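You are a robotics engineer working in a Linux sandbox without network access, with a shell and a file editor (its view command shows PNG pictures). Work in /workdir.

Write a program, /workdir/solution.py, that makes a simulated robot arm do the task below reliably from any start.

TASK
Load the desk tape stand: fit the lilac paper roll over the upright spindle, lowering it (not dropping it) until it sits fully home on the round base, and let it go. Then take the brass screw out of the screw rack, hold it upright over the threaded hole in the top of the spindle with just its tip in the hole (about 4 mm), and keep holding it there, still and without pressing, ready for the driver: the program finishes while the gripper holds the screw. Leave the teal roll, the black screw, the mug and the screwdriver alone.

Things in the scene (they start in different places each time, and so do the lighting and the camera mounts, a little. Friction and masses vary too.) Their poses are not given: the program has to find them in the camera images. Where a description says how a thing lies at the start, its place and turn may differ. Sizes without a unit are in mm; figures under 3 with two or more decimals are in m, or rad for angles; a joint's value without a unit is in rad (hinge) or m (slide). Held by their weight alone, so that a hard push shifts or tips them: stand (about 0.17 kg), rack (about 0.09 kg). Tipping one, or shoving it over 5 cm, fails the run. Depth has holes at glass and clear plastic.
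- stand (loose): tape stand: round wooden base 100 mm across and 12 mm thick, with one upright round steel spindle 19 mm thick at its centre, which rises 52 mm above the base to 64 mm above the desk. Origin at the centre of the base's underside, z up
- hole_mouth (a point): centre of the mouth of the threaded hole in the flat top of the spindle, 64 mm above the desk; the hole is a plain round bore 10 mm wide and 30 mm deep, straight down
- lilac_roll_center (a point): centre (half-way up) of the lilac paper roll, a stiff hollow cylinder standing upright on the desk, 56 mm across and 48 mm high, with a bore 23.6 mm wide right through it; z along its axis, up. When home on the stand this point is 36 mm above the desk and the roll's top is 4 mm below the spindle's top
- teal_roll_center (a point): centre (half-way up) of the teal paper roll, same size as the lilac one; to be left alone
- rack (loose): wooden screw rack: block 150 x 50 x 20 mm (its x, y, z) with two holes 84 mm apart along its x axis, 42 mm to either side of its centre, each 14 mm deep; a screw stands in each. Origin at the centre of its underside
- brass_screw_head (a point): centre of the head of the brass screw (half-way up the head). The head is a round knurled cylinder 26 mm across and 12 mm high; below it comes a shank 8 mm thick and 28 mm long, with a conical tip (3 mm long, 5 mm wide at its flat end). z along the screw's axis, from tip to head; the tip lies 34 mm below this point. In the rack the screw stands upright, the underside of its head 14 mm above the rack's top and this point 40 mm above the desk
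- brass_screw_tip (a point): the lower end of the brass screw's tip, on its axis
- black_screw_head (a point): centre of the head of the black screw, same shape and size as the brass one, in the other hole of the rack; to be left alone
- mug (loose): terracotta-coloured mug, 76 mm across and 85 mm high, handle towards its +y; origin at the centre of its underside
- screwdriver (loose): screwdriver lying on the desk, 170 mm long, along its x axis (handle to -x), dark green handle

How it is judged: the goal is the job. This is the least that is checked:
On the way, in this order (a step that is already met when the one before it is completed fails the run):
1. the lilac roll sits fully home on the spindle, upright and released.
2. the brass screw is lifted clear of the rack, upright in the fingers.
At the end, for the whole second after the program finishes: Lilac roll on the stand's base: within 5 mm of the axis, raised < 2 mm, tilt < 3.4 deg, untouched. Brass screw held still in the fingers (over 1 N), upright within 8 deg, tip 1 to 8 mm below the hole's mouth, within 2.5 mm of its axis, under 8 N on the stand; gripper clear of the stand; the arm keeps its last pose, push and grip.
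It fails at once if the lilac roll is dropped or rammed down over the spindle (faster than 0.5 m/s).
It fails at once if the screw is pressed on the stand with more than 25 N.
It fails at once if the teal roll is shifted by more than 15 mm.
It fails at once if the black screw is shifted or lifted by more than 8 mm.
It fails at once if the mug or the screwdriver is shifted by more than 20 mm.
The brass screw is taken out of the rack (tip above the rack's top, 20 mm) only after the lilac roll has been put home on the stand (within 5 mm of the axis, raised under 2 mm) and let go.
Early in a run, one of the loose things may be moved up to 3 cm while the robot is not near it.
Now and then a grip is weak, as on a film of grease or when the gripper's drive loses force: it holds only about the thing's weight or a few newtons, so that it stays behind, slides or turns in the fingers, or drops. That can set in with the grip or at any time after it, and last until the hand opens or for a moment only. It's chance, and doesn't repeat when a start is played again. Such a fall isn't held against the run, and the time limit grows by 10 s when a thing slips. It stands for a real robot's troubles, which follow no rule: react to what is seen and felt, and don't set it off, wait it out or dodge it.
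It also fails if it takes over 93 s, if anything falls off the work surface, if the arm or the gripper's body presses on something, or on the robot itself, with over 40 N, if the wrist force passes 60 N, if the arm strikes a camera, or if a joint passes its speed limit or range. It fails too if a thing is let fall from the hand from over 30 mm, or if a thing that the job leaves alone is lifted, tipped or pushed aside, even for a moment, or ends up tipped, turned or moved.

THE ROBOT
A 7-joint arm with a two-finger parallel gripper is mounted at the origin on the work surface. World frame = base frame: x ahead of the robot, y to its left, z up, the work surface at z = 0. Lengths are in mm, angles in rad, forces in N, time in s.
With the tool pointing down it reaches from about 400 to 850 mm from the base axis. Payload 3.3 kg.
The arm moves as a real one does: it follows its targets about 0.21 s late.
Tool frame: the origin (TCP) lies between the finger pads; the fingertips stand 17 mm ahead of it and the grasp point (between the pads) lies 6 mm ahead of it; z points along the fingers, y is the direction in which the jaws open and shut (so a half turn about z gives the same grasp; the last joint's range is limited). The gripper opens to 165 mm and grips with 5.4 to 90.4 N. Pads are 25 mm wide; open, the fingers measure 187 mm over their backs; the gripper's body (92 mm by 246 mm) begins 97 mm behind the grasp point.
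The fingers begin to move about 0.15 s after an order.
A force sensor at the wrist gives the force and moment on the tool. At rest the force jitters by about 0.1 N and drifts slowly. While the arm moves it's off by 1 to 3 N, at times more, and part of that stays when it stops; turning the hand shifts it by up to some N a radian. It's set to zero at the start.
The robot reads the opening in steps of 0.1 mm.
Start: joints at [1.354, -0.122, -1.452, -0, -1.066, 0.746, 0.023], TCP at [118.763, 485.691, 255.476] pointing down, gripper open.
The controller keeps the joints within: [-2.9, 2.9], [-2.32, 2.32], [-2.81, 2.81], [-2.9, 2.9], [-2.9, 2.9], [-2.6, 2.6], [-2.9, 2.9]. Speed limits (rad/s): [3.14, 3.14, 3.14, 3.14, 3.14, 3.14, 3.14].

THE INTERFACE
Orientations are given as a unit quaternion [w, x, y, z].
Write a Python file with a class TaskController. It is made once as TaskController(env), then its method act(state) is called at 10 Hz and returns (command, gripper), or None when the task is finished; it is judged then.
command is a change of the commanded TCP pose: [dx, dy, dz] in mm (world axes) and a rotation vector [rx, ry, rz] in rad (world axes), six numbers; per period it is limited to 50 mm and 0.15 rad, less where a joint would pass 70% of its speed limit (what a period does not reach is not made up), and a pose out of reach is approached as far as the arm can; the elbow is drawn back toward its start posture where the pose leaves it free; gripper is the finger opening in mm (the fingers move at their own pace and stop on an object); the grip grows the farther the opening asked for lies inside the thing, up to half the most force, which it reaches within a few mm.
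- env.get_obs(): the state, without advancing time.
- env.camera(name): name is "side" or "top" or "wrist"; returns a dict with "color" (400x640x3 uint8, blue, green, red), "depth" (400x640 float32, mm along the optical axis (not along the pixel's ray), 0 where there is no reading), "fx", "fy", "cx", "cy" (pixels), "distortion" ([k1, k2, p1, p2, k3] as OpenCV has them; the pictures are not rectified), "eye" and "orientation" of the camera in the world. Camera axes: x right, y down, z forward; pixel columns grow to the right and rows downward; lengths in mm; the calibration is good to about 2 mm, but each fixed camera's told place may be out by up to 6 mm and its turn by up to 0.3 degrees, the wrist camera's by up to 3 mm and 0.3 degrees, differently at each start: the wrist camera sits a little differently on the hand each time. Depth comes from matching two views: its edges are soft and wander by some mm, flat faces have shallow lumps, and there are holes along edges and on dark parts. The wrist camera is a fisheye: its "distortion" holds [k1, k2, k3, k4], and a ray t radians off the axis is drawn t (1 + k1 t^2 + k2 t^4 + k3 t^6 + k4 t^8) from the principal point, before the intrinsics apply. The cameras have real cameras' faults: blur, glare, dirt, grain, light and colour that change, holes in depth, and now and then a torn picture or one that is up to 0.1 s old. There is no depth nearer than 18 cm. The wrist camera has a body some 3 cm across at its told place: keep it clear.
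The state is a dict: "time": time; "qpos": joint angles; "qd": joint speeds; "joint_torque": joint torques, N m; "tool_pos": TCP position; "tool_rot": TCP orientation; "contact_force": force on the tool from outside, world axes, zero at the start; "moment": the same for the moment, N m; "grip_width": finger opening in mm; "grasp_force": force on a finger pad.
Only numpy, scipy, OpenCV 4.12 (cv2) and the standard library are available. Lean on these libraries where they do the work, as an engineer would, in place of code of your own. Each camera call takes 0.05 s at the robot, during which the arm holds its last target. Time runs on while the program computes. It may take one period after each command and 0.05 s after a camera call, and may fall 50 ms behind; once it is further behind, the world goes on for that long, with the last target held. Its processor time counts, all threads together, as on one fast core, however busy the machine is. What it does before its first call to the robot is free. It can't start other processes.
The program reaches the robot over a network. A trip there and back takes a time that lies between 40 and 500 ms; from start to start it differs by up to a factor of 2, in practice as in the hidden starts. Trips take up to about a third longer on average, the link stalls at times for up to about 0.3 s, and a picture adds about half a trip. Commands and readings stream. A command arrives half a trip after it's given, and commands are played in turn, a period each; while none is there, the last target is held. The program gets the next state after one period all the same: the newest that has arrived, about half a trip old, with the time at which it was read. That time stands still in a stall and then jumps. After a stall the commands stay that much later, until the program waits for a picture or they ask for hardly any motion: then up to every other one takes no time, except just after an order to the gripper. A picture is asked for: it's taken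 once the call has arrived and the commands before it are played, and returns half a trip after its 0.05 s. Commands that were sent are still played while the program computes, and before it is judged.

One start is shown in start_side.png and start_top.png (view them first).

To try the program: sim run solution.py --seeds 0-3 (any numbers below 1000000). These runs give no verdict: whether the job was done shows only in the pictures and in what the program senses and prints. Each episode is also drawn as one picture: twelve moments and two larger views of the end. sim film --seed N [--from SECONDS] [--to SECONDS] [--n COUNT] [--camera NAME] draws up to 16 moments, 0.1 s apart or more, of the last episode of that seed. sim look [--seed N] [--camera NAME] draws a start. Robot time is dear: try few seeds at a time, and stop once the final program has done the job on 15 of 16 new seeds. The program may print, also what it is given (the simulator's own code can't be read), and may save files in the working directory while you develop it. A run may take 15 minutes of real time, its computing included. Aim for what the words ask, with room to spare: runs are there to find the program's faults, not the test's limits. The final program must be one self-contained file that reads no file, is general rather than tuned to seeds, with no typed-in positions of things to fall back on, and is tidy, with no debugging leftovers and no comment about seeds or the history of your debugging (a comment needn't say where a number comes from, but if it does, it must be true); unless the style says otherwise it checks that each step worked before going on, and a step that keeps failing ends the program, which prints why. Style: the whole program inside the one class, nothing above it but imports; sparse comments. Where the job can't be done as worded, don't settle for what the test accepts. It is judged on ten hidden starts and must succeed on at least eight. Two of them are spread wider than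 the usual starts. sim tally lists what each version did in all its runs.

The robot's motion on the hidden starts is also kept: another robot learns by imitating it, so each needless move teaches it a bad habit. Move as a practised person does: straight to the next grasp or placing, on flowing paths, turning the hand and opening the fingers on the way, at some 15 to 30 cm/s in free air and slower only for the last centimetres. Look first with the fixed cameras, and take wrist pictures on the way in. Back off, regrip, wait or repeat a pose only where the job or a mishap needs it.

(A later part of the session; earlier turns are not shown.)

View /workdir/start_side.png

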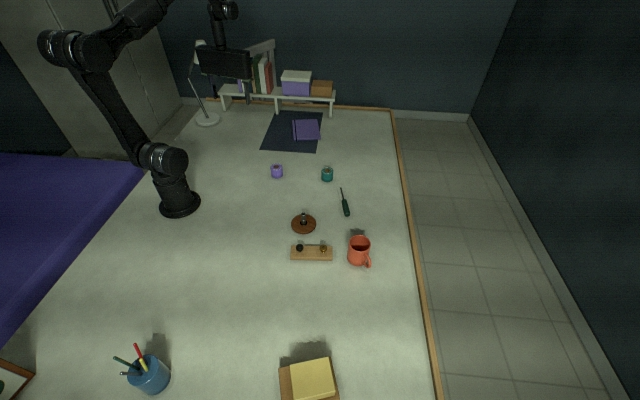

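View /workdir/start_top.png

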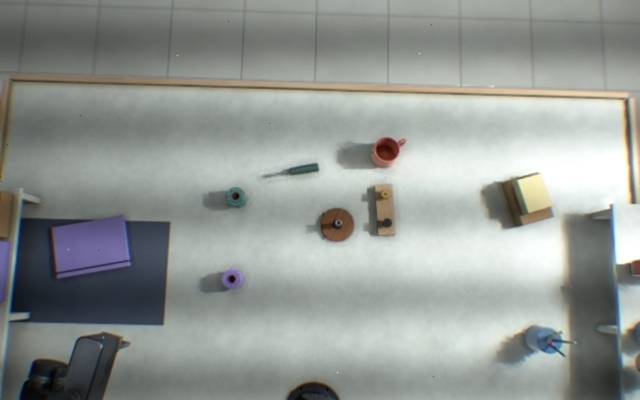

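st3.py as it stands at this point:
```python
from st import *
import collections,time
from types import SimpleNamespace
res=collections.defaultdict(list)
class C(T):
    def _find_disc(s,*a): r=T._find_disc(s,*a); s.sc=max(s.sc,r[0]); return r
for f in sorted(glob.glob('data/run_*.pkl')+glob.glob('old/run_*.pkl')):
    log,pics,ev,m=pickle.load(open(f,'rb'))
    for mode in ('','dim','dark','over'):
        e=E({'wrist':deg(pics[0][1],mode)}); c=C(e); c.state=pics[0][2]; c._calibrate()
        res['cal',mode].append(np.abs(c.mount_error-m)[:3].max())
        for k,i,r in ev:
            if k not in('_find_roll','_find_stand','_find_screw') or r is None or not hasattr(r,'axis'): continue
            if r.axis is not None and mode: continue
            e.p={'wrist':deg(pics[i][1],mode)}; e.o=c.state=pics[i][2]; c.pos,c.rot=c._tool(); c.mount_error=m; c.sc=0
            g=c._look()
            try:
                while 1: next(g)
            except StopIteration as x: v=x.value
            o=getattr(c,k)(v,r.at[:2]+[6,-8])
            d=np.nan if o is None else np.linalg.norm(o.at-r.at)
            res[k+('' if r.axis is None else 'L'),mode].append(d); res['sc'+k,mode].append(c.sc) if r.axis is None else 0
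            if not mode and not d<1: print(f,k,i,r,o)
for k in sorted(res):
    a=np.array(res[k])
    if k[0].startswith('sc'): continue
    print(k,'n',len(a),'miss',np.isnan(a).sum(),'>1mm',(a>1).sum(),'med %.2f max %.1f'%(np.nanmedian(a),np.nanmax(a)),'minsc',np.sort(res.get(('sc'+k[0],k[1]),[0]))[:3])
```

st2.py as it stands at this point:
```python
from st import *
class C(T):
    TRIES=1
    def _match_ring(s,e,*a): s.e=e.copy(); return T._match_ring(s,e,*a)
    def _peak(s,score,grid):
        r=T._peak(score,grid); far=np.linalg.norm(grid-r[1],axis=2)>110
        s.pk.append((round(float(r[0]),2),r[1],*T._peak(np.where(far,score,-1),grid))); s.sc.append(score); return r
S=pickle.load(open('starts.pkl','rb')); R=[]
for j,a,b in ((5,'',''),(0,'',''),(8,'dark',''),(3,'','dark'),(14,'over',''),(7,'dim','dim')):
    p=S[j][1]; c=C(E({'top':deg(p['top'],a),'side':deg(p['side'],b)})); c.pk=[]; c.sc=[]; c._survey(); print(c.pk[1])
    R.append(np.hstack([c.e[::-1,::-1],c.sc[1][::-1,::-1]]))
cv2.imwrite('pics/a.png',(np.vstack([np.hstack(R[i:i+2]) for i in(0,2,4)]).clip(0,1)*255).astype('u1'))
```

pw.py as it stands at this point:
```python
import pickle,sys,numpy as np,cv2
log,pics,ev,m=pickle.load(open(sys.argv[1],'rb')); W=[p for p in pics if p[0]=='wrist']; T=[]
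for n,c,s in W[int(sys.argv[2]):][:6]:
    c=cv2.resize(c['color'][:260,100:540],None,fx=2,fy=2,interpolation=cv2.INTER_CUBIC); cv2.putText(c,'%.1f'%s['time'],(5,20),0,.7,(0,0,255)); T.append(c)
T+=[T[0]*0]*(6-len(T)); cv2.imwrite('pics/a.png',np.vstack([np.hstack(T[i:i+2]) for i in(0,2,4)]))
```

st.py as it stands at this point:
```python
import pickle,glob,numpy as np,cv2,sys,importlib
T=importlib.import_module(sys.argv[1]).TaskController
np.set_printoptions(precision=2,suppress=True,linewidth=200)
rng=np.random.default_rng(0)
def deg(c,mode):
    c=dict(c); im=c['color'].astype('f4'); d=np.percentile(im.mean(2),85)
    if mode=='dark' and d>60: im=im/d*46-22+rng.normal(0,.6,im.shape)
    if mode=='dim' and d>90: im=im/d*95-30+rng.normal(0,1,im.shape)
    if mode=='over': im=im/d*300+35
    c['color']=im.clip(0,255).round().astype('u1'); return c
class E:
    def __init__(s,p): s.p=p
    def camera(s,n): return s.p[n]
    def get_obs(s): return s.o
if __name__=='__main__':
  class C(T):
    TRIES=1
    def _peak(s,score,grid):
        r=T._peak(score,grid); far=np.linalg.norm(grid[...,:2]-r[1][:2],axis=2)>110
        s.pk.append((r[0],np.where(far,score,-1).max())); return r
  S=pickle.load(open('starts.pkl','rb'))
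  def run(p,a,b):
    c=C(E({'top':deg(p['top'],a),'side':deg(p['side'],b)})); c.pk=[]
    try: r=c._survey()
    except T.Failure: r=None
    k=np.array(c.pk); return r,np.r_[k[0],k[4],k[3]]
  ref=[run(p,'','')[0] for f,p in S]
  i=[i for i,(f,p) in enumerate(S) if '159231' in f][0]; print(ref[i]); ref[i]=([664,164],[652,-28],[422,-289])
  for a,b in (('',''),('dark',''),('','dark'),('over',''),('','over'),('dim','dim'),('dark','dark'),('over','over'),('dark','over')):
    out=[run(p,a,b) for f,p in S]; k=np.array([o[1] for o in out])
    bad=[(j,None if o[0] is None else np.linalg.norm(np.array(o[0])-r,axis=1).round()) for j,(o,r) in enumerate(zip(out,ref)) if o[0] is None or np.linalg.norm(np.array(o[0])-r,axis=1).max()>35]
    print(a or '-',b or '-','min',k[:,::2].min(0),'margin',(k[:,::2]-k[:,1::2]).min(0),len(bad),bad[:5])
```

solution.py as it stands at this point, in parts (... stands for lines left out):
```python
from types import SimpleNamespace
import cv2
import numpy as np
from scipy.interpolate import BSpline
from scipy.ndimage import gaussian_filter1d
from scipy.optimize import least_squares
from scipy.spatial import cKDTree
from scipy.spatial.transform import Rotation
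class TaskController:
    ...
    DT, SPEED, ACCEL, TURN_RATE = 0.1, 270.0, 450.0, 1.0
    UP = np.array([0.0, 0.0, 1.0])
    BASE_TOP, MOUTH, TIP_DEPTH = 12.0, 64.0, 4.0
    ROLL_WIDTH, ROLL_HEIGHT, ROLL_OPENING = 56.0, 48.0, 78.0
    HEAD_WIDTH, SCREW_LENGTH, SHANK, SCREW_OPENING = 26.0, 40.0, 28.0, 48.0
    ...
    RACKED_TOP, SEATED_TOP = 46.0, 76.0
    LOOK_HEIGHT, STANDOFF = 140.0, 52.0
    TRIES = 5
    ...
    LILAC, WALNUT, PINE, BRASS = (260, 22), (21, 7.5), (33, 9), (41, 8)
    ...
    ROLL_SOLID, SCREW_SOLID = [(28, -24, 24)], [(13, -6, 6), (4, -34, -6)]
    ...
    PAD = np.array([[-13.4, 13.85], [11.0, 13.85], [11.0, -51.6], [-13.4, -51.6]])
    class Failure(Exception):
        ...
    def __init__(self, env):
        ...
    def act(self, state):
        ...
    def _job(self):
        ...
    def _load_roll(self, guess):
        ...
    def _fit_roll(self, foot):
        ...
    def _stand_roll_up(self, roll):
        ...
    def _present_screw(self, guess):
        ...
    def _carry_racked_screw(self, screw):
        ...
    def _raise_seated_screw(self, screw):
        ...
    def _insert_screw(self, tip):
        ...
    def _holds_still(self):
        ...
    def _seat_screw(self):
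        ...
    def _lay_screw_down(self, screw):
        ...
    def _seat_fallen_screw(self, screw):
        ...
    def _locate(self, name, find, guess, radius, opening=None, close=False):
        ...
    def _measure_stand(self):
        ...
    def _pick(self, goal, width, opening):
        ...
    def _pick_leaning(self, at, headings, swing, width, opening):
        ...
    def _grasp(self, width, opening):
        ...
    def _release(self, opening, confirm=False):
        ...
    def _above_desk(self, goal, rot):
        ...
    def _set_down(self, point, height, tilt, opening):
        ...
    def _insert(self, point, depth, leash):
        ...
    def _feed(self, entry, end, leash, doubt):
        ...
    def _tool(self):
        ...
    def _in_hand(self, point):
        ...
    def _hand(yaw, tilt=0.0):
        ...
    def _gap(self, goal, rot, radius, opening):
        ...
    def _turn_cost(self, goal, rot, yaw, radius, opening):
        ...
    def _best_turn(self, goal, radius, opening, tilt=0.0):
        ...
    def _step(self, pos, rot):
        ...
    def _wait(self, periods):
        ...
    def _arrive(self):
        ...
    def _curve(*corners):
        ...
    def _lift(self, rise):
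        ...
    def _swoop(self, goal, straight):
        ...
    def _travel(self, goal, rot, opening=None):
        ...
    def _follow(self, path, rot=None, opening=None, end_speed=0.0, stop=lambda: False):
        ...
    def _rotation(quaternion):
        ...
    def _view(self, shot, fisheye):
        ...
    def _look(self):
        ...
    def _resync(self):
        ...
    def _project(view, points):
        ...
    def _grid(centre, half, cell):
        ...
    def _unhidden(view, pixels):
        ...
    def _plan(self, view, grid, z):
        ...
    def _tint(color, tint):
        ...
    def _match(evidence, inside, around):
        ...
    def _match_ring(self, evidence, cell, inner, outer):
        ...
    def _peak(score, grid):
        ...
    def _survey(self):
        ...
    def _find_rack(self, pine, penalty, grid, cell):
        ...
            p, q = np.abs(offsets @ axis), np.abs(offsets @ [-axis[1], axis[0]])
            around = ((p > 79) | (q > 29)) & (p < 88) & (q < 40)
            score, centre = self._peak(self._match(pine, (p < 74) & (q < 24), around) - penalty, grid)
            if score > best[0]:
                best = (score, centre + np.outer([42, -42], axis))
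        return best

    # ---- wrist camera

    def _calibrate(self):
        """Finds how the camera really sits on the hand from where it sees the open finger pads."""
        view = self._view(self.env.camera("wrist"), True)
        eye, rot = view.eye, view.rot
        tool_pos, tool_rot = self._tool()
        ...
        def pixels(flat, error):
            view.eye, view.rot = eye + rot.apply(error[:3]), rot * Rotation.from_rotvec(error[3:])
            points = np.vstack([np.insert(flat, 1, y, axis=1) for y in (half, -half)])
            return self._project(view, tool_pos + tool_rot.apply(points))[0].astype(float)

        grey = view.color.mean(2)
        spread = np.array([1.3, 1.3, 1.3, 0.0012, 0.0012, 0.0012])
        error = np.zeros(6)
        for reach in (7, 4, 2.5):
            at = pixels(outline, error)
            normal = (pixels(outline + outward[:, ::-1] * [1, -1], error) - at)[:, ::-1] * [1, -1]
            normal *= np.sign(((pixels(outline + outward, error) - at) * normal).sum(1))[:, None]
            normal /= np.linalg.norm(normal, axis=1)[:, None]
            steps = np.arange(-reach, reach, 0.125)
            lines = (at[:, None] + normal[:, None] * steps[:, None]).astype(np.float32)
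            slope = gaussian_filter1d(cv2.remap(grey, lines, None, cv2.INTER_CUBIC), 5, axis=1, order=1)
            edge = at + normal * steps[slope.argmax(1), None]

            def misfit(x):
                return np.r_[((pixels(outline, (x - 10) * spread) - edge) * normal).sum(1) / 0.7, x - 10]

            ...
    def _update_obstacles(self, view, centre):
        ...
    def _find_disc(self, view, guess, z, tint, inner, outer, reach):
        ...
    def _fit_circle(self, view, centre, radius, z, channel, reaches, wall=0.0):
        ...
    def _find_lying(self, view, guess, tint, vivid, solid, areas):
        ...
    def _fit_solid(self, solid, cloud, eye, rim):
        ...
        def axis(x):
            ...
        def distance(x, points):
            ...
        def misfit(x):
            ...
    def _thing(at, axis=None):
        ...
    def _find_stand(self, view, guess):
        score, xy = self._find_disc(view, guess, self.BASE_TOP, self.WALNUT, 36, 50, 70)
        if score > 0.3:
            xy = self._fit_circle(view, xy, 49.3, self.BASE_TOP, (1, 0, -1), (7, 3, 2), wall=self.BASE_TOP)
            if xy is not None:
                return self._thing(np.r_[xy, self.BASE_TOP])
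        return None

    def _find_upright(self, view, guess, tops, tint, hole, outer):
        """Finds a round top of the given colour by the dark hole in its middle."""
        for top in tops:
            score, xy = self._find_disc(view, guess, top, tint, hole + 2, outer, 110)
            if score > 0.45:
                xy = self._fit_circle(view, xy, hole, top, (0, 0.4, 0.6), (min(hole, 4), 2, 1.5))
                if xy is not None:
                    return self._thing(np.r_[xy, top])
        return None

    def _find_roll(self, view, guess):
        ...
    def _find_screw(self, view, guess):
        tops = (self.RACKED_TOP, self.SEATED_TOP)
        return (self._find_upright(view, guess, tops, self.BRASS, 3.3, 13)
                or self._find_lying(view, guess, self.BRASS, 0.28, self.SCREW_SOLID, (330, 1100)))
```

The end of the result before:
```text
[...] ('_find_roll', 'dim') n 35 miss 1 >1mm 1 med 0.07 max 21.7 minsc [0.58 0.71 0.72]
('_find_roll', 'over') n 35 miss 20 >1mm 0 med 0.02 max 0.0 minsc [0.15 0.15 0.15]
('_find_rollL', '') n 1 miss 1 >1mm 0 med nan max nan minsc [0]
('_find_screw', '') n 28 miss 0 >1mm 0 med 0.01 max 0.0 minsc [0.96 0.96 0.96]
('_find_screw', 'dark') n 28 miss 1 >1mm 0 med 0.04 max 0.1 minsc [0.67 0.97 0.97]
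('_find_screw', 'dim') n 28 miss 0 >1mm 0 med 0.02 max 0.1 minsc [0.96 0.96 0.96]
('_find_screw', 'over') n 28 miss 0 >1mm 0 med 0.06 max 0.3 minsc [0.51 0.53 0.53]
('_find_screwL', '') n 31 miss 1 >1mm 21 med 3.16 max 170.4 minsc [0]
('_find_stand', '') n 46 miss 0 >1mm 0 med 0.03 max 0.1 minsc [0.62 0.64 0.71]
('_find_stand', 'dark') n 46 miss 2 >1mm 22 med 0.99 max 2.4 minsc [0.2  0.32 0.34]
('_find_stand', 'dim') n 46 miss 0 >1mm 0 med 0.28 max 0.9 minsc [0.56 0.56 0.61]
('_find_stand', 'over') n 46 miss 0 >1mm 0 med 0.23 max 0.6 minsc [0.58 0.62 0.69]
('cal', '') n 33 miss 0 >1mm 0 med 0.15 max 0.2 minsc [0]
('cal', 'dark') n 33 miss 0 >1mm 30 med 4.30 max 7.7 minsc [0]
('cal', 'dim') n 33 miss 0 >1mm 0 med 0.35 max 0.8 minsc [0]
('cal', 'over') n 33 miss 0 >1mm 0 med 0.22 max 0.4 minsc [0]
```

```bash
cd /workdir && cat > st4.py <<'EOF'
from st import *
class C(T):
    def _find_disc(s,*a): r=T._find_disc(s,*a); s.sc=r[0]; return r
out=[]
for f in sorted(glob.glob('data/run_*.pkl')+glob.glob('old/run_*.pkl')):
    log,pics,ev,m=pickle.load(open(f,'rb'))
    true=[r.at[:2] for k,i,r in ev if k=='_find_screw' and r is not None and hasattr(r,'axis') and r.axis is None]
    if not true: continue
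    e=E({}); c=C(e)
    for i,(n,p,o) in enumerate(pics):
        if n!='wrist' or i==0: continue
        e.p={'wrist':p}; e.o=c.state=o; c.pos,c.rot=c._tool(); c.mount_error=m
        g=c._look()
        try:
            while 1: next(g)
        except StopIteration as x: v=x.value
        for dy in(-100,100):
          for top in (46,76):
            r=c._find_upright(v,v.eye[:2]+[0,dy],(top,),eval(sys.argv[2]),3.3,13)
            if r is not None and min(np.linalg.norm(r.at[:2]-t) for t in true)>40: out.append((round(float(c.sc),2),top,f[-10:-4],i,r.at[:2].round().tolist()))
print(len(out)); [print(o) for o in sorted(out)[::-1][:8]]
EOF
for t in "(24,25)" "(38,15)" "(41,8)"; do (python st4.py s3 "$t" > "o_$t.txt" 2>&1 &) ; done; sleep 100; tail -n 12 o_*
```

```text
==> o_(24,25).txt <==
18
(0.67, 76, '366635', 10, [690.0, -192.0])
(0.64, 46, '925222', 6, [639.0, 271.0])
(0.61, 76, '377425', 8, [751.0, -211.0])
(0.56, 76, '890719', 9, [784.0, -186.0])
(0.55, 76, '987150', 7, [704.0, -261.0])
(0.54, 46, '959664', 4, [612.0, 217.0])
(0.54, 46, '890719', 12, [572.0, 294.0])
(0.53, 46, '987728', 8, [597.0, 218.0])

==> o_(38,15).txt <==
11
(0.64, 46, '925222', 6, [639.0, 271.0])
(0.54, 46, '959664', 4, [612.0, 217.0])
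(0.54, 46, '890719', 12, [572.0, 294.0])
(0.5, 46, '987728', 8, [597.0, 218.0])
(0.5, 46, '815893', 7, [595.0, 219.0])
(0.5, 46, '180268', 4, [573.0, 278.0])
(0.49, 46, '815893', 8, [598.0, 219.0])
(0.48, 46, '987728', 7, [597.0, 220.0])

==> o_(41,8).txt <==
0
```

```bash
cd /workdir && rm -f o_* && python - <<'EOF'
s=open('s3.py').read()
def rep(a,b):
    global s
    assert s.count(a)==1,a
    s=s.replace(a,b)
rep("LILAC, WARM, BRASS = (260, 22),","LILAC, WARM, BRASS = (268, 32),")
rep("def _find_upright(self, view, guess, tops, tint, hole, outer):","def _find_upright(self, view, guess, tops, tint, hole, outer, least=0.45):")
rep("if score > 0.45:","if score > least:")
rep("""tops, self.WARM, 3.3, 13)
""","""tops, self.BRASS, 3.3, 13)
                or self._find_upright(view, guess, tops, self.WARM, 3.3, 13, least=0.8)
""")
rep("""            edge = at + normal * steps[slope.argmax(1), None]
""","""            edge = at + normal * steps[slope.argmax(1), None]
            weight = (slope.max(1) / 0.125 - 0.5).clip(0, 1) / 0.7
""")
rep("* normal).sum(1) / 0.7, x - 10]","* normal).sum(1) * weight, x - 10]")
open('s4.py','w').write(s)
EOF
cat > st5.py <<'EOF'
from st import *
R=[]
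for f,_ in pickle.load(open('starts.pkl','rb')):
    log,pics,ev,m=pickle.load(open(f,'rb')); o=[]
    for mode in ('','dim','dark','over'):
        d=deg(pics[0][1],mode); c=T(E({'wrist':d})); c.state=pics[0][2]; c._calibrate(); o.append(c.mount_error[:3])
        if mode in('','dark') and len(R)<8: R.append((d['color'][130:300,170:500].astype('f4')*(1 if not mode else 8)).clip(0,255).astype('u1'))
    print(m[:3],*[x-m[:3] for x in o])
cv2.imwrite('pics/a.png',np.vstack([np.hstack(R[i:i+4]) for i in (0,4)]))
EOF
python st5.py s4
```

View /workdir/pics/a.png

```text
[0.31 0.87 1.71] [-0.12 -0.    0.  ] [-0.12 -0.    0.  ] [-0.2   0.18 -0.45] [-0.11  0.35  0.28]
[-1.    0.35  0.94] [-0.08  0.   -0.  ] [-0.33 -0.09  0.51] [-0.34  0.01  0.57] [-0.23  0.27  0.15]
[-0.51 -0.68 -0.12] [-0.16  0.01 -0.  ] [-0.16 -0.06  0.34] [-0.07  0.05  0.23] [-0.11  0.24  0.19]
[0.11 0.52 0.92] [-0.15  0.01  0.01] [-0.31 -0.13  0.6 ] [-0.12  0.03  0.04] [-0.15  0.09  0.11]
[ 0.33  2.3  -2.25] [-0.14  0.01 -0.02] [-0.35 -0.09  0.36] [-0.4   0.09 -0.28] [-0.13  0.14  0.22]
[-1.57 -0.87 -1.02] [-0.14 -0.01 -0.  ] [-0.06 -0.04  0.3 ] [-0.43  0.12 -0.3 ] [-0.13  0.14  0.22]
[-0.68 -0.91  0.29] [-0.14  0.01  0.01] [-0.19 -0.05  0.19] [-0.23 -0.16  0.63] [-0.14  0.14  0.14]
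[ 1.84 -0.57 -0.03] [-0.16 -0.01 -0.01] [-0.16 -0.01 -0.01] [-0.03 -0.24  0.09] [-0.1   0.24  0.26]
[-0.54  2.75 -0.94] [-0.14  0.01  0.01] [-0.14  0.01  0.01] [-0.52  0.13 -0.36] [-0.14  0.24  0.19]
[ 0.03  1.79 -2.22] [-0.14  0.01 -0.01] [-0.24 -0.1   0.4 ] [-0.2  -0.04  0.57] [-0.15  0.1   0.08]
[-0.31 -1.3  -1.09] [-0.15  0.   -0.03] [-0.34 -0.06  0.24] [-0.04 -0.1   0.43] [-0.06  0.08  0.09]
[-0.75 -0.03  1.79] [-0.15 -0.01  0.  ] [-0.17 -0.02  0.22] [-0.13 -0.07  0.53] [-0.14  0.19  0.18]
[0.73 0.29 0.44] [-0.15  0.01  0.01] [-0.27 -0.15  0.5 ] [-0.31 -0.01 -0.34] [-0.19  0.09  0.2 ]
[ 1.95 -0.51 -2.04] [-0.16  0.02 -0.  ] [-0.26 -0.11  0.41] [-0.18 -0.05  0.52] [-0.16  0.14  0.16]
[-0.2  -1.25 -1.81] [-0.15 -0.    0.02] [-0.45 -0.08  0.44] [-0.65 -0.13  0.8 ] [-0.26  0.08  0.14]
[2.68 0.36 1.66] [-0.16  0.    0.  ] [-0.16 -0.03  0.18] [-0.11 -0.08  0.58] [-0.12  0.25  0.17]
[0.51 1.7  2.07] [-0.15 -0.    0.  ] [-0.35 -0.19  0.73] [-0.64  0.06 -0.58] [-0.18  0.17  0.13]
[ 0.51 -1.34  0.84] [-0.15 -0.01 -0.02] [-0.29 -0.05  0.28] [-0.25  0.01  0.04] [-0.14  0.19  0.22]
```

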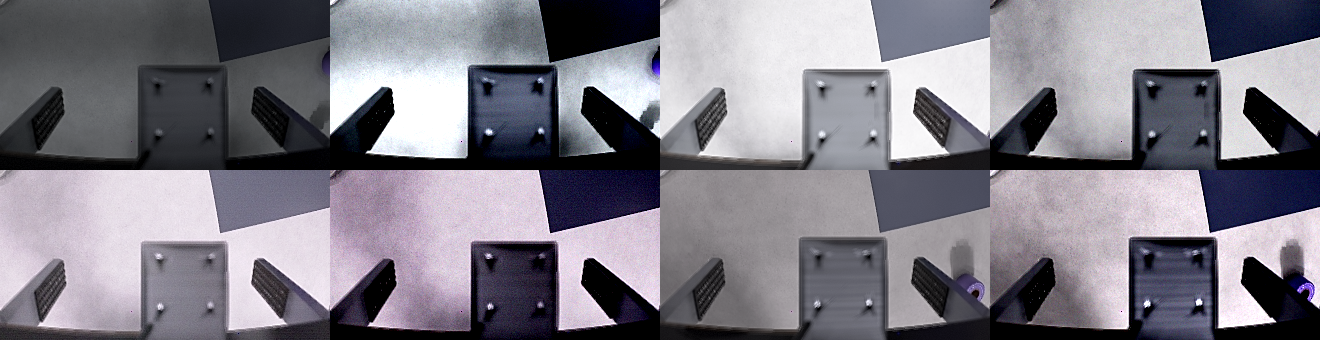

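```bash
cd /workdir && (python st.py s4 > o1.txt 2>&1 &  python st3.py s4 > o2.txt 2>&1; wait); cut -c1-170 o1.txt; grep -v "^old/run_19[15]\|^old/run_1879" o2.txt | cut -c1-230
```

```text
(array([660., 156.]), array([648., -24.]), array([ 418.58, -288.93]))
- - min [0.52 0.69 0.61] margin [0.43 0.14 0.06] 0 []
dark - min [0.37 0.71 0.56] margin [0.24 0.18 0.04] 0 []
- dark min [0.6  0.55 0.48] margin [0.53 0.01 0.08] 1 [(14, array([ 13., 392.,   4.]))]
over - min [0.37 0.74 0.58] margin [0.27 0.17 0.08] 1 [(14, array([  4.,   0., 259.]))]
- over min [0.48 0.75 0.55] margin [0.43 0.17 0.04] 0 []
dim dim min [0.51 0.46 0.36] margin [0.35 0.11 0.01] 0 []
dark dark min [0.41 0.26 0.36] margin [0.12 0.   0.01] 7 [(1, array([  6., 378., 296.])), (3, array([  4., 349.,  21.])), (7, array([  0., 324., 126.])), (9, array([ 12.,
over over min [0.26 0.67 0.41] margin [0.23 0.16 0.  ] 3 [(8, array([  6.,   0., 261.])), (13, array([  4.,   4., 208.])), (14, array([  8.,   9., 262.]))]
dark over min [0.35 0.57 0.46] margin [0.21 0.03 0.04] 3 [(3, array([  9.,   8., 427.])), (9, array([  0.,  16., 405.])), (13, array([ 24.,   0., 211.]))]
/workdir/st3.py:27: RuntimeWarning: All-NaN slice encountered
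  print(k,'n',len(a),'miss',np.isnan(a).sum(),'>1mm',(a>1).sum(),'med %.2f max %.1f'%(np.nanmedian(a),np.nanmax(a)),'minsc',np.sort(res.get(('sc'+k[0],k[1]),[0]))[:3])
old/run_19227958478.pkl _find_roll 4 namespace(at=array([565.94, 345.35,  48.  ]), axis=None, sure=True) None
old/run_19227958478.pkl _find_roll 5 namespace(at=array([568.74, 343.86,  48.  ]), axis=None, sure=True) namespace(at=array([569.21, 345.57,  26.59]), axis=array([ 0.89, -0.45, -0.  ]))
old/run_19663987150.pkl _find_roll 4 namespace(at=array([551.38, 336.58,  26.4 ]), axis=array([ 0.31, -0.95,  0.01]), sure=np.True_) None
('_find_roll', '') n 35 miss 1 >1mm 1 med 0.01 max 21.5 minsc [0.58 0.7  0.72]
('_find_roll', 'dark') n 35 miss 2 >1mm 0 med 0.11 max 0.4 minsc [0.58 0.7  0.72]
('_find_roll', 'dim') n 35 miss 1 >1mm 1 med 0.07 max 21.4 minsc [0.58 0.71 0.72]
('_find_roll', 'over') n 35 miss 16 >1mm 0 med 0.02 max 0.1 minsc [0.15 0.15 0.15]
('_find_rollL', '') n 1 miss 1 >1mm 0 med nan max nan minsc [0]
('_find_screw', '') n 28 miss 0 >1mm 0 med 0.01 max 0.0 minsc [0.89 0.92 0.97]
('_find_screw', 'dark') n 28 miss 1 >1mm 0 med 0.04 max 0.1 minsc [0.67 0.76 0.78]
('_find_screw', 'dim') n 28 miss 0 >1mm 0 med 0.02 max 0.1 minsc [0.59 0.62 0.89]
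('_find_screw', 'over') n 28 miss 10 >1mm 0 med 0.03 max 0.1 minsc [0.49 0.51 0.53]
('_find_screwL', '') n 31 miss 1 >1mm 19 med 2.70 max 231.1 minsc [0]
('_find_stand', '') n 46 miss 0 >1mm 0 med 0.03 max 0.1 minsc [0.62 0.64 0.71]
('_find_stand', 'dark') n 46 miss 2 >1mm 22 med 0.99 max 2.4 minsc [0.2  0.32 0.34]
('_find_stand', 'dim') n 46 miss 0 >1mm 0 med 0.28 max 0.9 minsc [0.56 0.56 0.61]
('_find_stand', 'over') n 46 miss 0 >1mm 0 med 0.23 max 0.6 minsc [0.58 0.62 0.69]
('cal', '') n 33 miss 0 >1mm 0 med 0.15 max 0.2 minsc [0]
('cal', 'dark') n 33 miss 0 >1mm 0 med 0.52 max 0.9 minsc [0]
('cal', 'dim') n 33 miss 0 >1mm 0 med 0.35 max 0.7 minsc [0]
('cal', 'over') n 33 miss 0 >1mm 0 med 0.22 max 0.4 minsc [0]
```

```bash
cd /workdir && cat > st6.py <<'EOF'
from st import *
class C(T):
    def _fit_solid(s,*a): r=T._fit_solid(s,*a); print('  fit',r); return r
R=[]
for f,ii in (('old/run_19663987150.pkl',(4,)),('old/run_19227958478.pkl',(4,5))):
  log,pics,ev,m=pickle.load(open(f,'rb'))
  for i in ii:
    e=E({'wrist':pics[i][1]}); c=C(e); e.o=c.state=pics[i][2]; c.pos,c.rot=c._tool(); c.mount_error=m
    g=c._look()
    try:
        while 1: next(g)
    except StopIteration as x: v=x.value
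    print(f,i,c._find_roll(v,np.array([555,340.]))); R.append(pics[i][1]['color'][60:260,180:480])
cv2.imwrite('pics/a.png',cv2.resize(np.hstack(R),None,fx=1.6,fy=1.6))
EOF
python st6.py s4
```

View /workdir/pics/a.png

```text
old/run_19663987150.pkl 4 None
old/run_19227958478.pkl 4 None
  fit (np.float64(0.645258179113403), array([569.2 , 345.64,  26.58]), array([ 0.9 , -0.45, -0.01]))
old/run_19227958478.pkl 5 namespace(at=array([569.2 , 345.64,  26.58]), axis=array([ 0.9 , -0.45, -0.01]))
```

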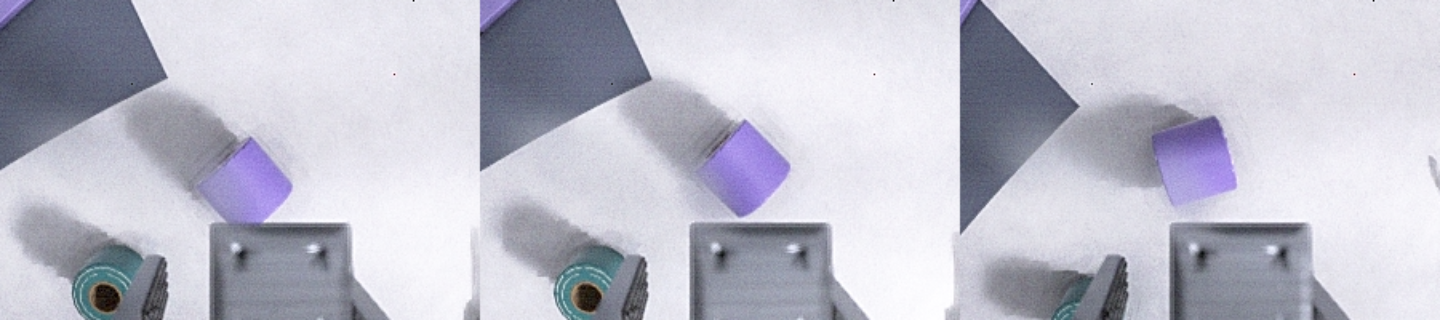

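```bash
cd /workdir && python - <<'EOF'
s=open('s4.py').read()
i=s.index("        both = np.dstack([grid, axes"); j=s.index("    # ---- wrist camera")
s=s[:i]+'''        poses = np.dstack([grid, axes[np.argmax(bars, 0)]])

        def near(spot):
            return np.linalg.norm(grid - spot, axis=2) < 80

        pairs = []
        for taken in (0, near(self._peak(bar, grid)[1])):
            stand_score, stand = self._peak(disc - taken, grid)
            rack_score, rack = self._peak(bar - near(stand), poses)
            pairs.append((stand_score, rack_score, stand, rack[:2] + np.outer([42, -42], rack[2:])))
        return max(pairs, key=lambda pair: pair[0] + pair[1])

'''+s[j:]
a="(stand_score, stand), (rack_score, holes) = self"
assert a in s
s=s.replace(a,"stand_score, rack_score, stand, holes = self")
open('solution.py','w').write(s)
EOF
sed -i 's/k\[0\],k\[4\],k\[3\]/k[0],k[2],k[1]/' st.py; python st.py solution | cut -c1-120; awk 'length>120' solution.py; python -m pyflakes solution.py 2>&1 | head; sim run solution.py --seeds 210
```

```text
(array([660., 156.]), array([648., -24.]), array([ 418.58, -288.93]))
- - min [0.52 0.69 0.61] margin [0.43 0.14 0.06] 0 []
dark - min [0.37 0.71 0.56] margin [0.24 0.13 0.04] 0 []
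- dark min [0.6  0.55 0.48] margin [0.53 0.01 0.01] 1 [(14, array([ 13., 392.,   4.]))]
over - min [0.37 0.74 0.58] margin [0.27 0.17 0.08] 1 [(14, array([  4.,   0., 259.]))]
- over min [0.48 0.75 0.55] margin [0.43 0.17 0.04] 0 []
dim dim min [0.51 0.5  0.52] margin [0.35 0.04 0.01] 0 []
dark dark min [0.41 0.44 0.45] margin [0.12 0.   0.  ] 7 [(1, array([  6., 378., 296.])), (3, array([  4., 349.,  21.]))
over over min [0.26 0.67 0.41] margin [0.23 0.16 0.  ] 3 [(8, array([  6.,   0., 261.])), (13, array([  4.,   4., 208.])
dark over min [0.35 0.57 0.46] margin [0.21 0.03 0.04] 3 [(3, array([  9.,   8., 427.])), (9, array([  0.,  16., 405.]))
seed 210: ran (27.52 s, 0.33 s of it while the program computed)
  peaks (forces smoothed over 0.04 s; joint_speed as a share of its limit): {'wrist_N': 3.13, 'joint_speed': 0.18}
  printed:
    Done: the roll is home and the screw's tip is held in the hole
seed 210 drawn, picture: /workdir/pics/film_70_210.png
1 run
```

```bash
cd /workdir && sim run solution.py --seeds 300-307 | grep -v drawn
```

```text
seed 300: ran (32.72 s, 0.56 s of it while the program computed)
  peaks (forces smoothed over 0.04 s; joint_speed as a share of its limit): {'wrist_N': 8.37, 'joint_speed': 0.33}
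  printed:
    Done: the roll is home and the screw's tip is held in the hole
seed 301: ran (28.53 s, 0.88 s of it while the program computed)
  peaks (forces smoothed over 0.04 s; joint_speed as a share of its limit): {'wrist_N': 5.5, 'joint_speed': 0.27}
  printed:
    Done: the roll is home and the screw's tip is held in the hole
seed 302: ran (27.46 s, 0.64 s of it while the program computed)
  peaks (forces smoothed over 0.04 s; joint_speed as a share of its limit): {'wrist_N': 3.61, 'joint_speed': 0.18}
  printed:
    Done: the roll is home and the screw's tip is held in the hole
seed 303: ran (29.17 s, 0.86 s of it while the program computed)
  peaks (forces smoothed over 0.04 s; joint_speed as a share of its limit): {'wrist_N': 4.39, 'joint_speed': 0.17}
  printed:
    Done: the roll is home and the screw's tip is held in the hole
seed 304: ran (27.32 s, 0.29 s of it while the program computed)
  peaks (forces smoothed over 0.04 s; joint_speed as a share of its limit): {'wrist_N': 5.88, 'joint_speed': 0.18}
  printed:
    Done: the roll is home and the screw's tip is held in the hole
seed 305: ran (26.69 s, 0.21 s of it while the program computed)
  peaks (forces smoothed over 0.04 s; joint_speed as a share of its limit): {'wrist_N': 4.64, 'joint_speed': 0.19}
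  printed:
    Done: the roll is home and the screw's tip is held in the hole
seed 306: ran (29.43 s, 0.39 s of it while the program computed)
  peaks (forces smoothed over 0.04 s; joint_speed as a share of its limit): {'wrist_N': 5.91, 'joint_speed': 0.26}
  printed:
    Done: the roll is home and the screw's tip is held in the hole
seed 307: ran (30.58 s, 0.51 s of it while the program computed)
  peaks (forces smoothed over 0.04 s; joint_speed as a share of its limit): {'wrist_N': 6.0, 'joint_speed': 0.2}
  printed:
    Done: the roll is home and the screw's tip is held in the hole
8 run
```

```bash
cd /workdir && sim run solution.py --seeds 308-315 | grep -v drawn; python - <<'EOF'
import cv2,numpy as np,glob
for name,r in(('a',range(300,308)),('b',range(308,316))):
    ims=[cv2.imread(glob.glob(f'/workdir/pics/film_*_{s}.png')[0]) for s in r]
    ims=[np.hstack([cv2.resize(np.vstack([i[:225,:300],i[450:675,900:]]),(225,338)),cv2.resize(i[675:,:600],(450,338),interpolation=cv2.INTER_AREA)]) for i in ims]
    ims.append(ims[0]*0)
    cv2.imwrite(f'/workdir/pics/{name}.png',np.vstack([np.hstack(ims[i:i+3]) for i in range(0,9,3)]))
EOF
```

View /workdir/pics/a.png

View /workdir/pics/b.png

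```text
seed 308: ran (30.05 s, 0.84 s of it while the program computed)
  peaks (forces smoothed over 0.04 s; joint_speed as a share of its limit): {'wrist_N': 13.03, 'joint_speed': 0.2}
  printed:
    The grip gave way at lift-off; gripping again
    Done: the roll is home and the screw's tip is held in the hole
seed 309: ran (30.43 s, 0.88 s of it while the program computed)
  peaks (forces smoothed over 0.04 s; joint_speed as a share of its limit): {'wrist_N': 5.43, 'joint_speed': 0.21}
  printed:
    Done: the roll is home and the screw's tip is held in the hole
seed 310: ran (29.02 s, 0.57 s of it while the program computed)
  peaks (forces smoothed over 0.04 s; joint_speed as a share of its limit): {'wrist_N': 5.91, 'joint_speed': 0.22}
  printed:
    The grip gave way at lift-off; gripping again
    Done: the roll is home and the screw's tip is held in the hole
seed 311: ran (27.68 s, 0.68 s of it while the program computed)
  peaks (forces smoothed over 0.04 s; joint_speed as a share of its limit): {'wrist_N': 3.09, 'joint_speed': 0.2}
  printed:
    Done: the roll is home and the screw's tip is held in the hole
seed 312: ran (30.05 s, 0.23 s of it while the program computed)
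  peaks (forces smoothed over 0.04 s; joint_speed as a share of its limit): {'wrist_N': 4.87, 'joint_speed': 0.17}
  printed:
    Done: the roll is home and the screw's tip is held in the hole
seed 313: ran (33.69 s, 0.64 s of it while the program computed)
  peaks (forces smoothed over 0.04 s; joint_speed as a share of its limit): {'wrist_N': 6.69, 'joint_speed': 0.19}
  printed:
    The grip gave way at lift-off; gripping again
    The grip gave way at lift-off; gripping again
    Done: the roll is home and the screw's tip is held in the hole
seed 314: ran (33.85 s, 0.61 s of it while the program computed)
  peaks (forces smoothed over 0.04 s; joint_speed as a share of its limit): {'wrist_N': 5.23, 'joint_speed': 0.18}
  printed:
    Done: the roll is home and the screw's tip is held in the hole
seed 315: ran (28.95 s, 0.54 s of it while the program computed)
  peaks (forces smoothed over 0.04 s; joint_speed as a share of its limit): {'wrist_N': 5.94, 'joint_speed': 0.18}
  printed:
    Done: the roll is home and the screw's tip is held in the hole
8 run
```

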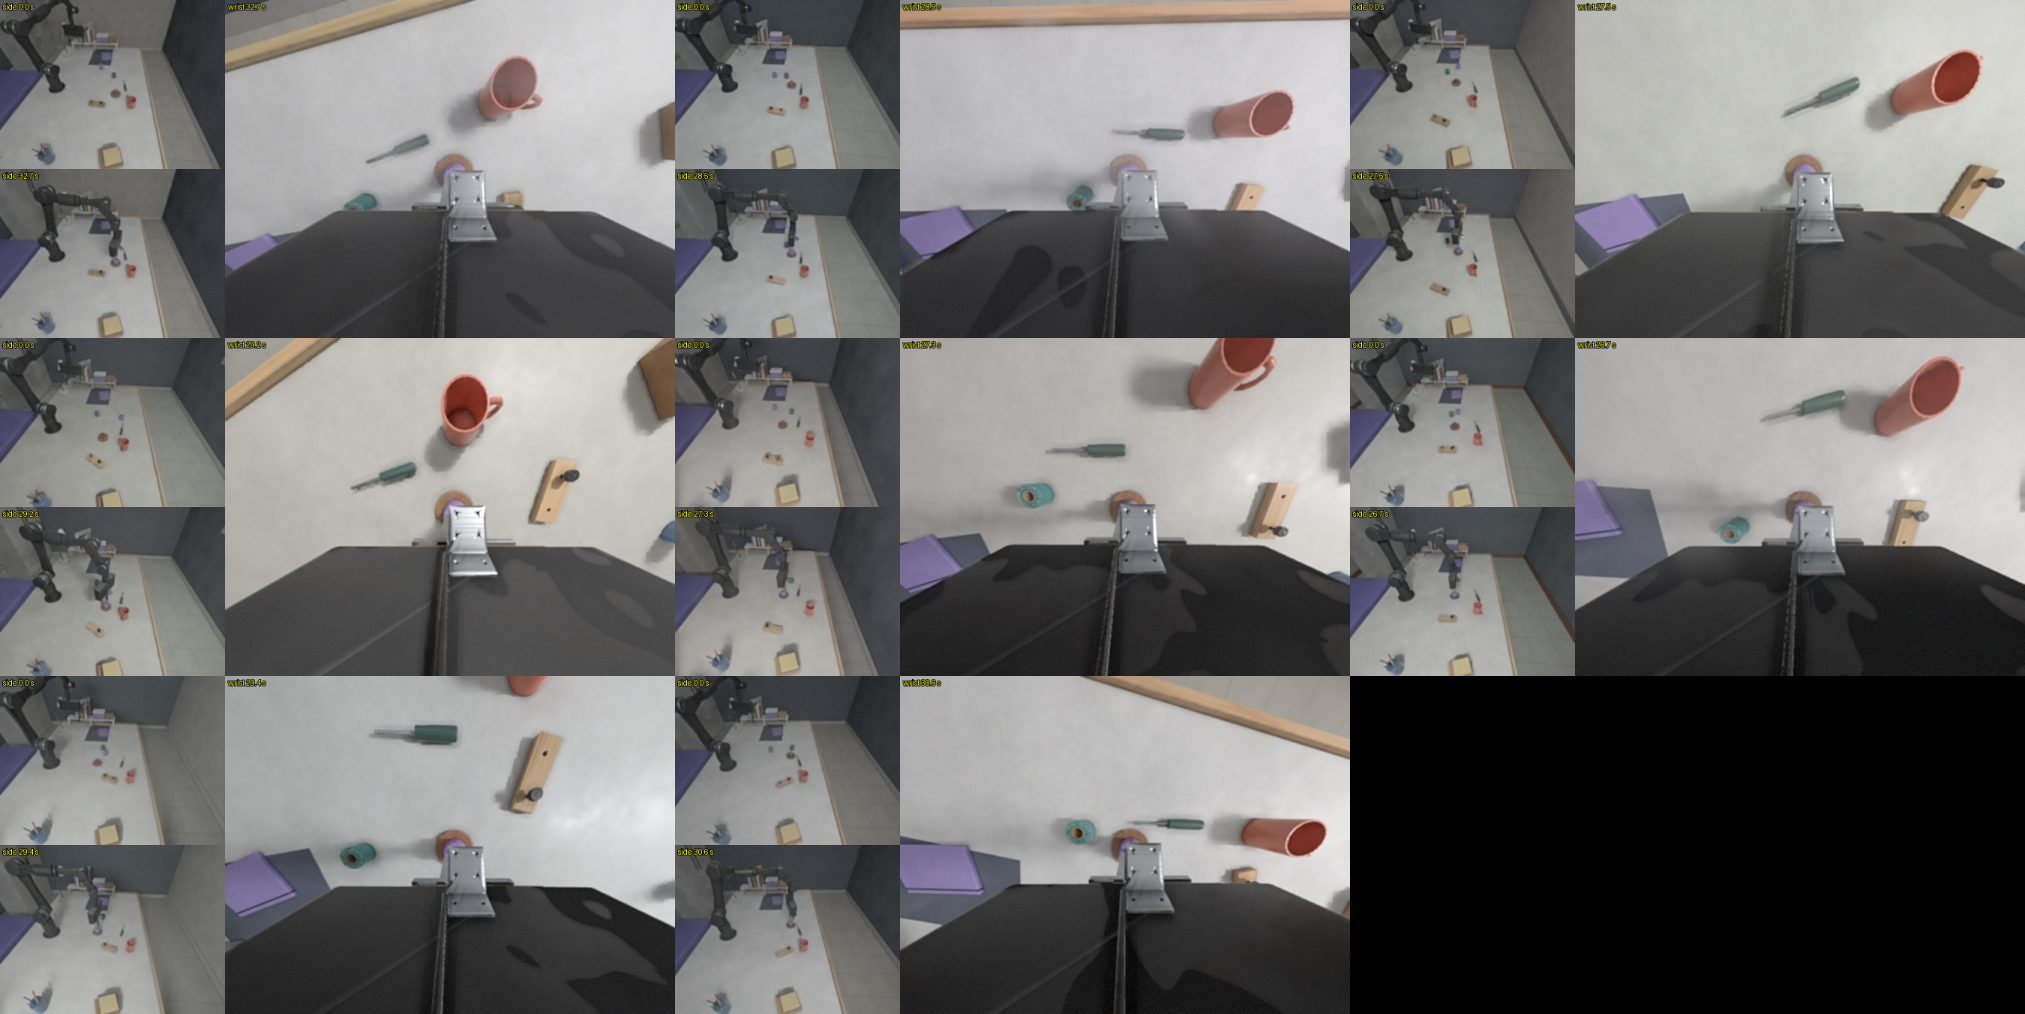

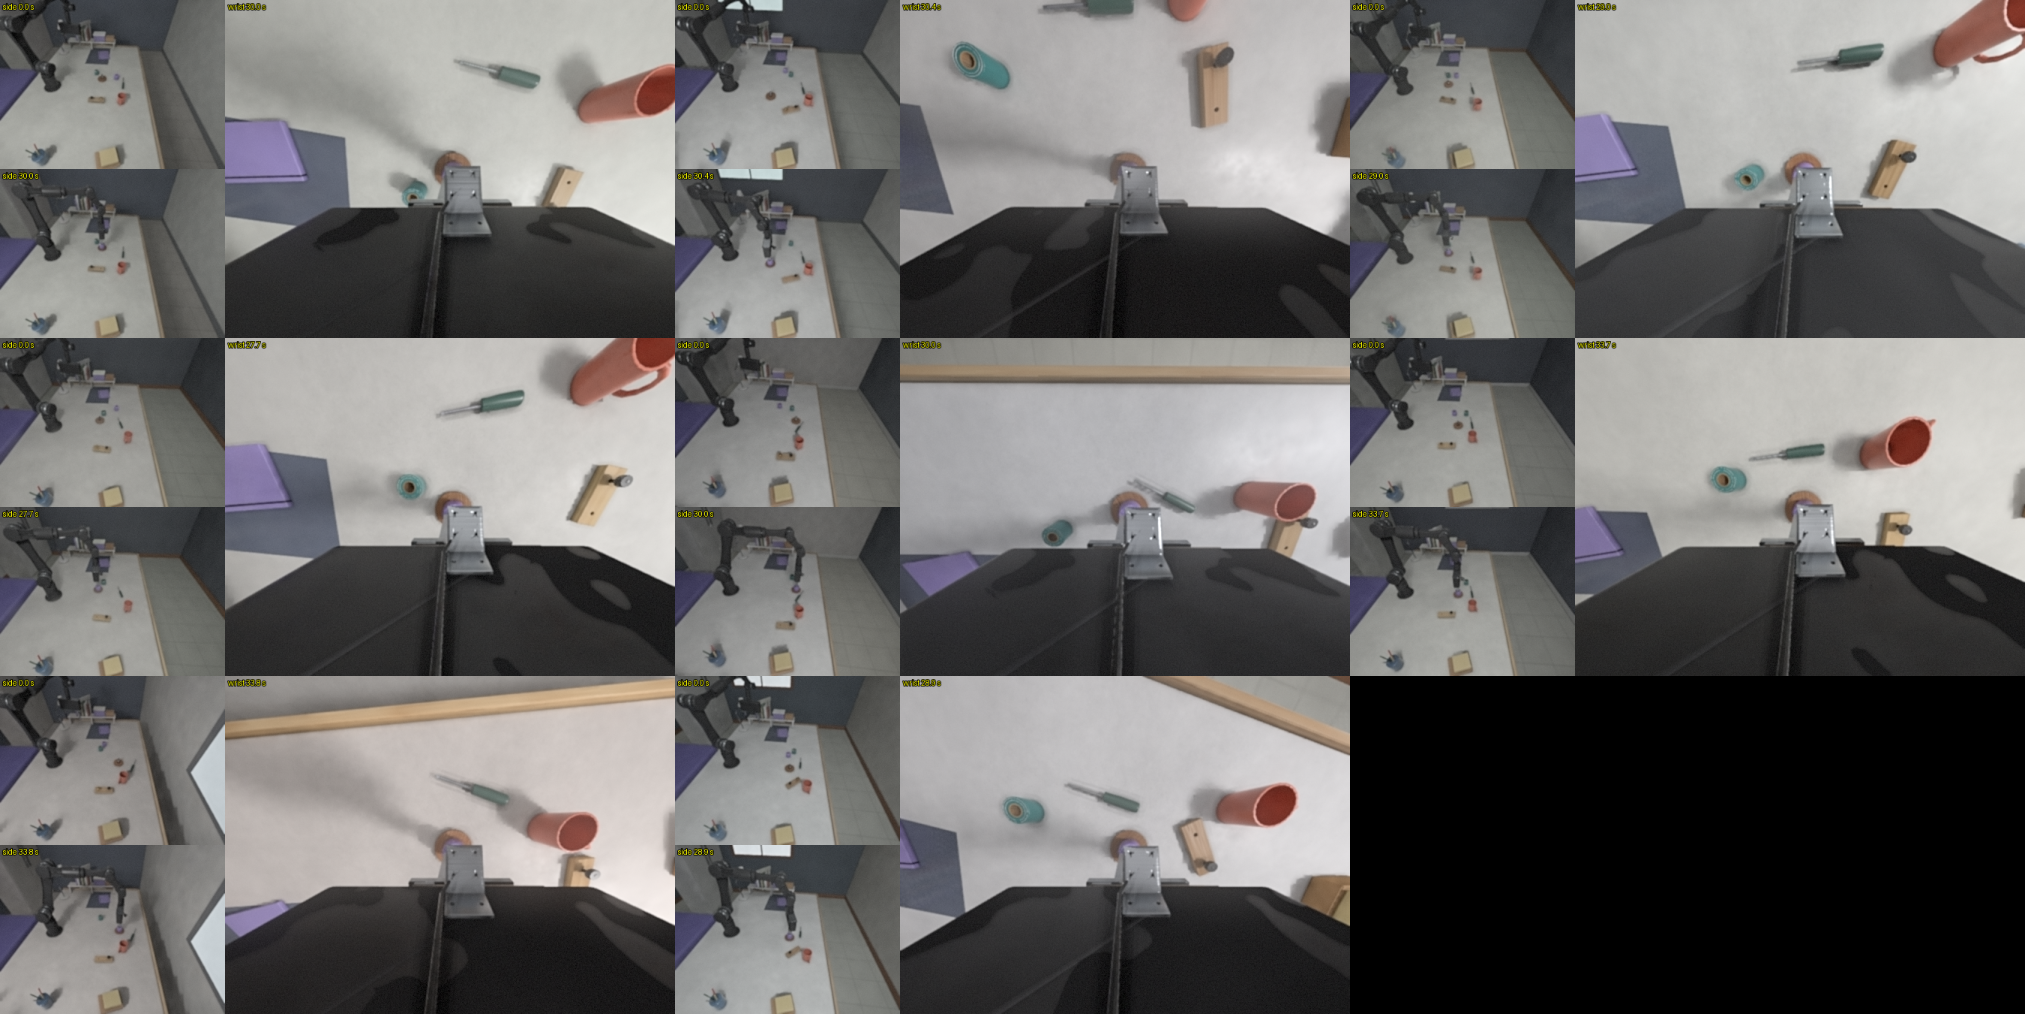

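```bash
cd /workdir && python - <<'EOF'
import cv2,numpy as np,glob
T=[]
for s in (311,314):
    i=cv2.imread(glob.glob(f'/workdir/pics/film_*_{s}.png')[0])[675:]
    T.append(np.hstack([cv2.resize(i[150:330,400:600],None,fx=3,fy=3),cv2.resize(i[150:330,900:1100],None,fx=3,fy=3)]))
cv2.imwrite('pics/a.png',np.vstack(T))
EOF
sim tally | tail -25; grep -n "#" solution.py; sed -n 1,12p solution.py; wc -l solution.py; grep -n "open(\|pickle\|seed" solution.py
```

View /workdir/pics/a.png

```text
versions 1-9: 26 runs
version 10, dev.py: 8 runs, on seeds 10-17; peak wrist force 60 N, highest fall 0 mm, largest shift of a thing to be left alone 2 mm
version 11, dev.py: 2 runs, on seeds 15-16; peak wrist force 6 N, highest fall 0 mm, largest shift of a thing to be left alone 1 mm
version 12, drop.py: 2 runs, on seeds 12-13; peak wrist force 60 N, highest fall 74 mm, largest shift of a thing to be left alone 158 mm
version 13, miss.py: 1 runs, on seeds 14; peak wrist force 33 N, highest fall 3 mm, largest shift of a thing to be left alone 1 mm
version 14, miss.py: 1 runs, on seeds 3; peak wrist force 24 N, highest fall 2 mm, largest shift of a thing to be left alone 1 mm
version 15, drop.py: 1 runs, on seeds 13; peak wrist force 7 N, highest fall 17 mm, largest shift of a thing to be left alone 3 mm
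version 16, drop.py: 2 runs, on seeds 12-13; peak wrist force 6 N, highest fall 78 mm, largest shift of a thing to be left alone 2 mm
version 17, solution.py: 8 runs, on seeds 100-107; peak wrist force 6 N, highest fall 10 mm, largest shift of a thing to be left alone 2 mm
version 18, dev.py: 1 runs, on seeds 102; peak wrist force 5 N, highest fall 0 mm, largest shift of a thing to be left alone 1 mm
version 19, solution.py: 16 runs, on seeds 200-215; peak wrist force 6 N, highest fall 11 mm, largest shift of a thing to be left alone 2 mm
version 20, dev.py: 1 runs, on seeds 210; peak wrist force 4 N, highest fall 0 mm, largest shift of a thing to be left alone 0 mm
version 21, solution.py as it stands: 17 runs, on seeds 210,300-315; peak wrist force 13 N, highest fall 4 mm, largest shift of a thing to be left alone 2 mm
20:    # Height of the screw's top in the rack, and with its head resting on the spindle.
24:    # Hue and its tolerance, in degrees. Exposure shifts the hues of wood and brass, so WARM spans them all.
26:    # Cylinders (radius, from, to) along the axis, about the point where the thing is gripped.
28:    # Outline (x, z) of a finger pad in the tool frame, as the wrist camera sees it.
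58:    # ---- the job
71:            # Early on a thing may still be moved unless the hand is near it, so the first look is a close one.
140:        # Gripped high, so that the fingertips stay above the roll.
196:        self.slipped = True  # a grip taken from a lying pose is as uncertain as one that slipped
201:    # ---- skills
205:        # Each miss widens the search: from higher up, then facing to either side.
278:            # Readings from before the fingers were seen open belong to an earlier grip.
340:            # A stop well past the entry is the base, met early by a roll that slid down in the fingers.
384:    # ---- choosing the hand's turn
414:    # ---- motion
481:        # The hand turns and the fingers change their opening only out in the open.
502:    # ---- pictures
592:    # ---- fixed cameras
609:            # Penalties that rule out look-alikes of the wrong height.
617:                # From this far the depth rounds things off, so they count as a little taller.
643:    # ---- wrist camera
705:            # Where its wall faces the camera, a disc's outline is its lower edge.
from types import SimpleNamespace

import cv2
import numpy as np
from scipy.interpolate import BSpline
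from scipy.ndimage import gaussian_filter1d
from scipy.optimize import least_squares
from scipy.spatial import cKDTree
from scipy.spatial.transform import Rotation


class TaskController:
796 solution.py
```

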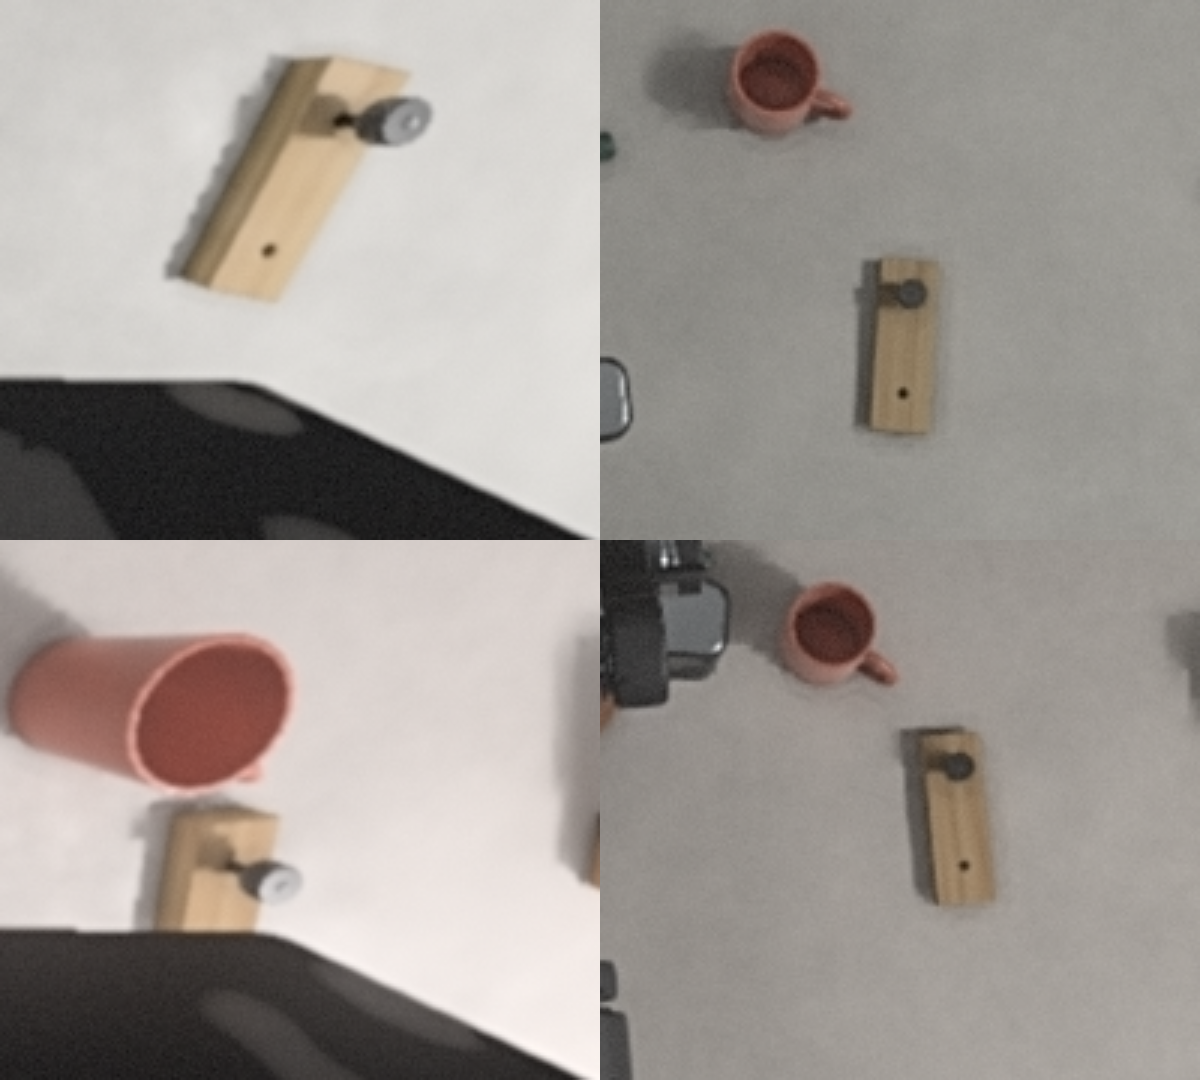

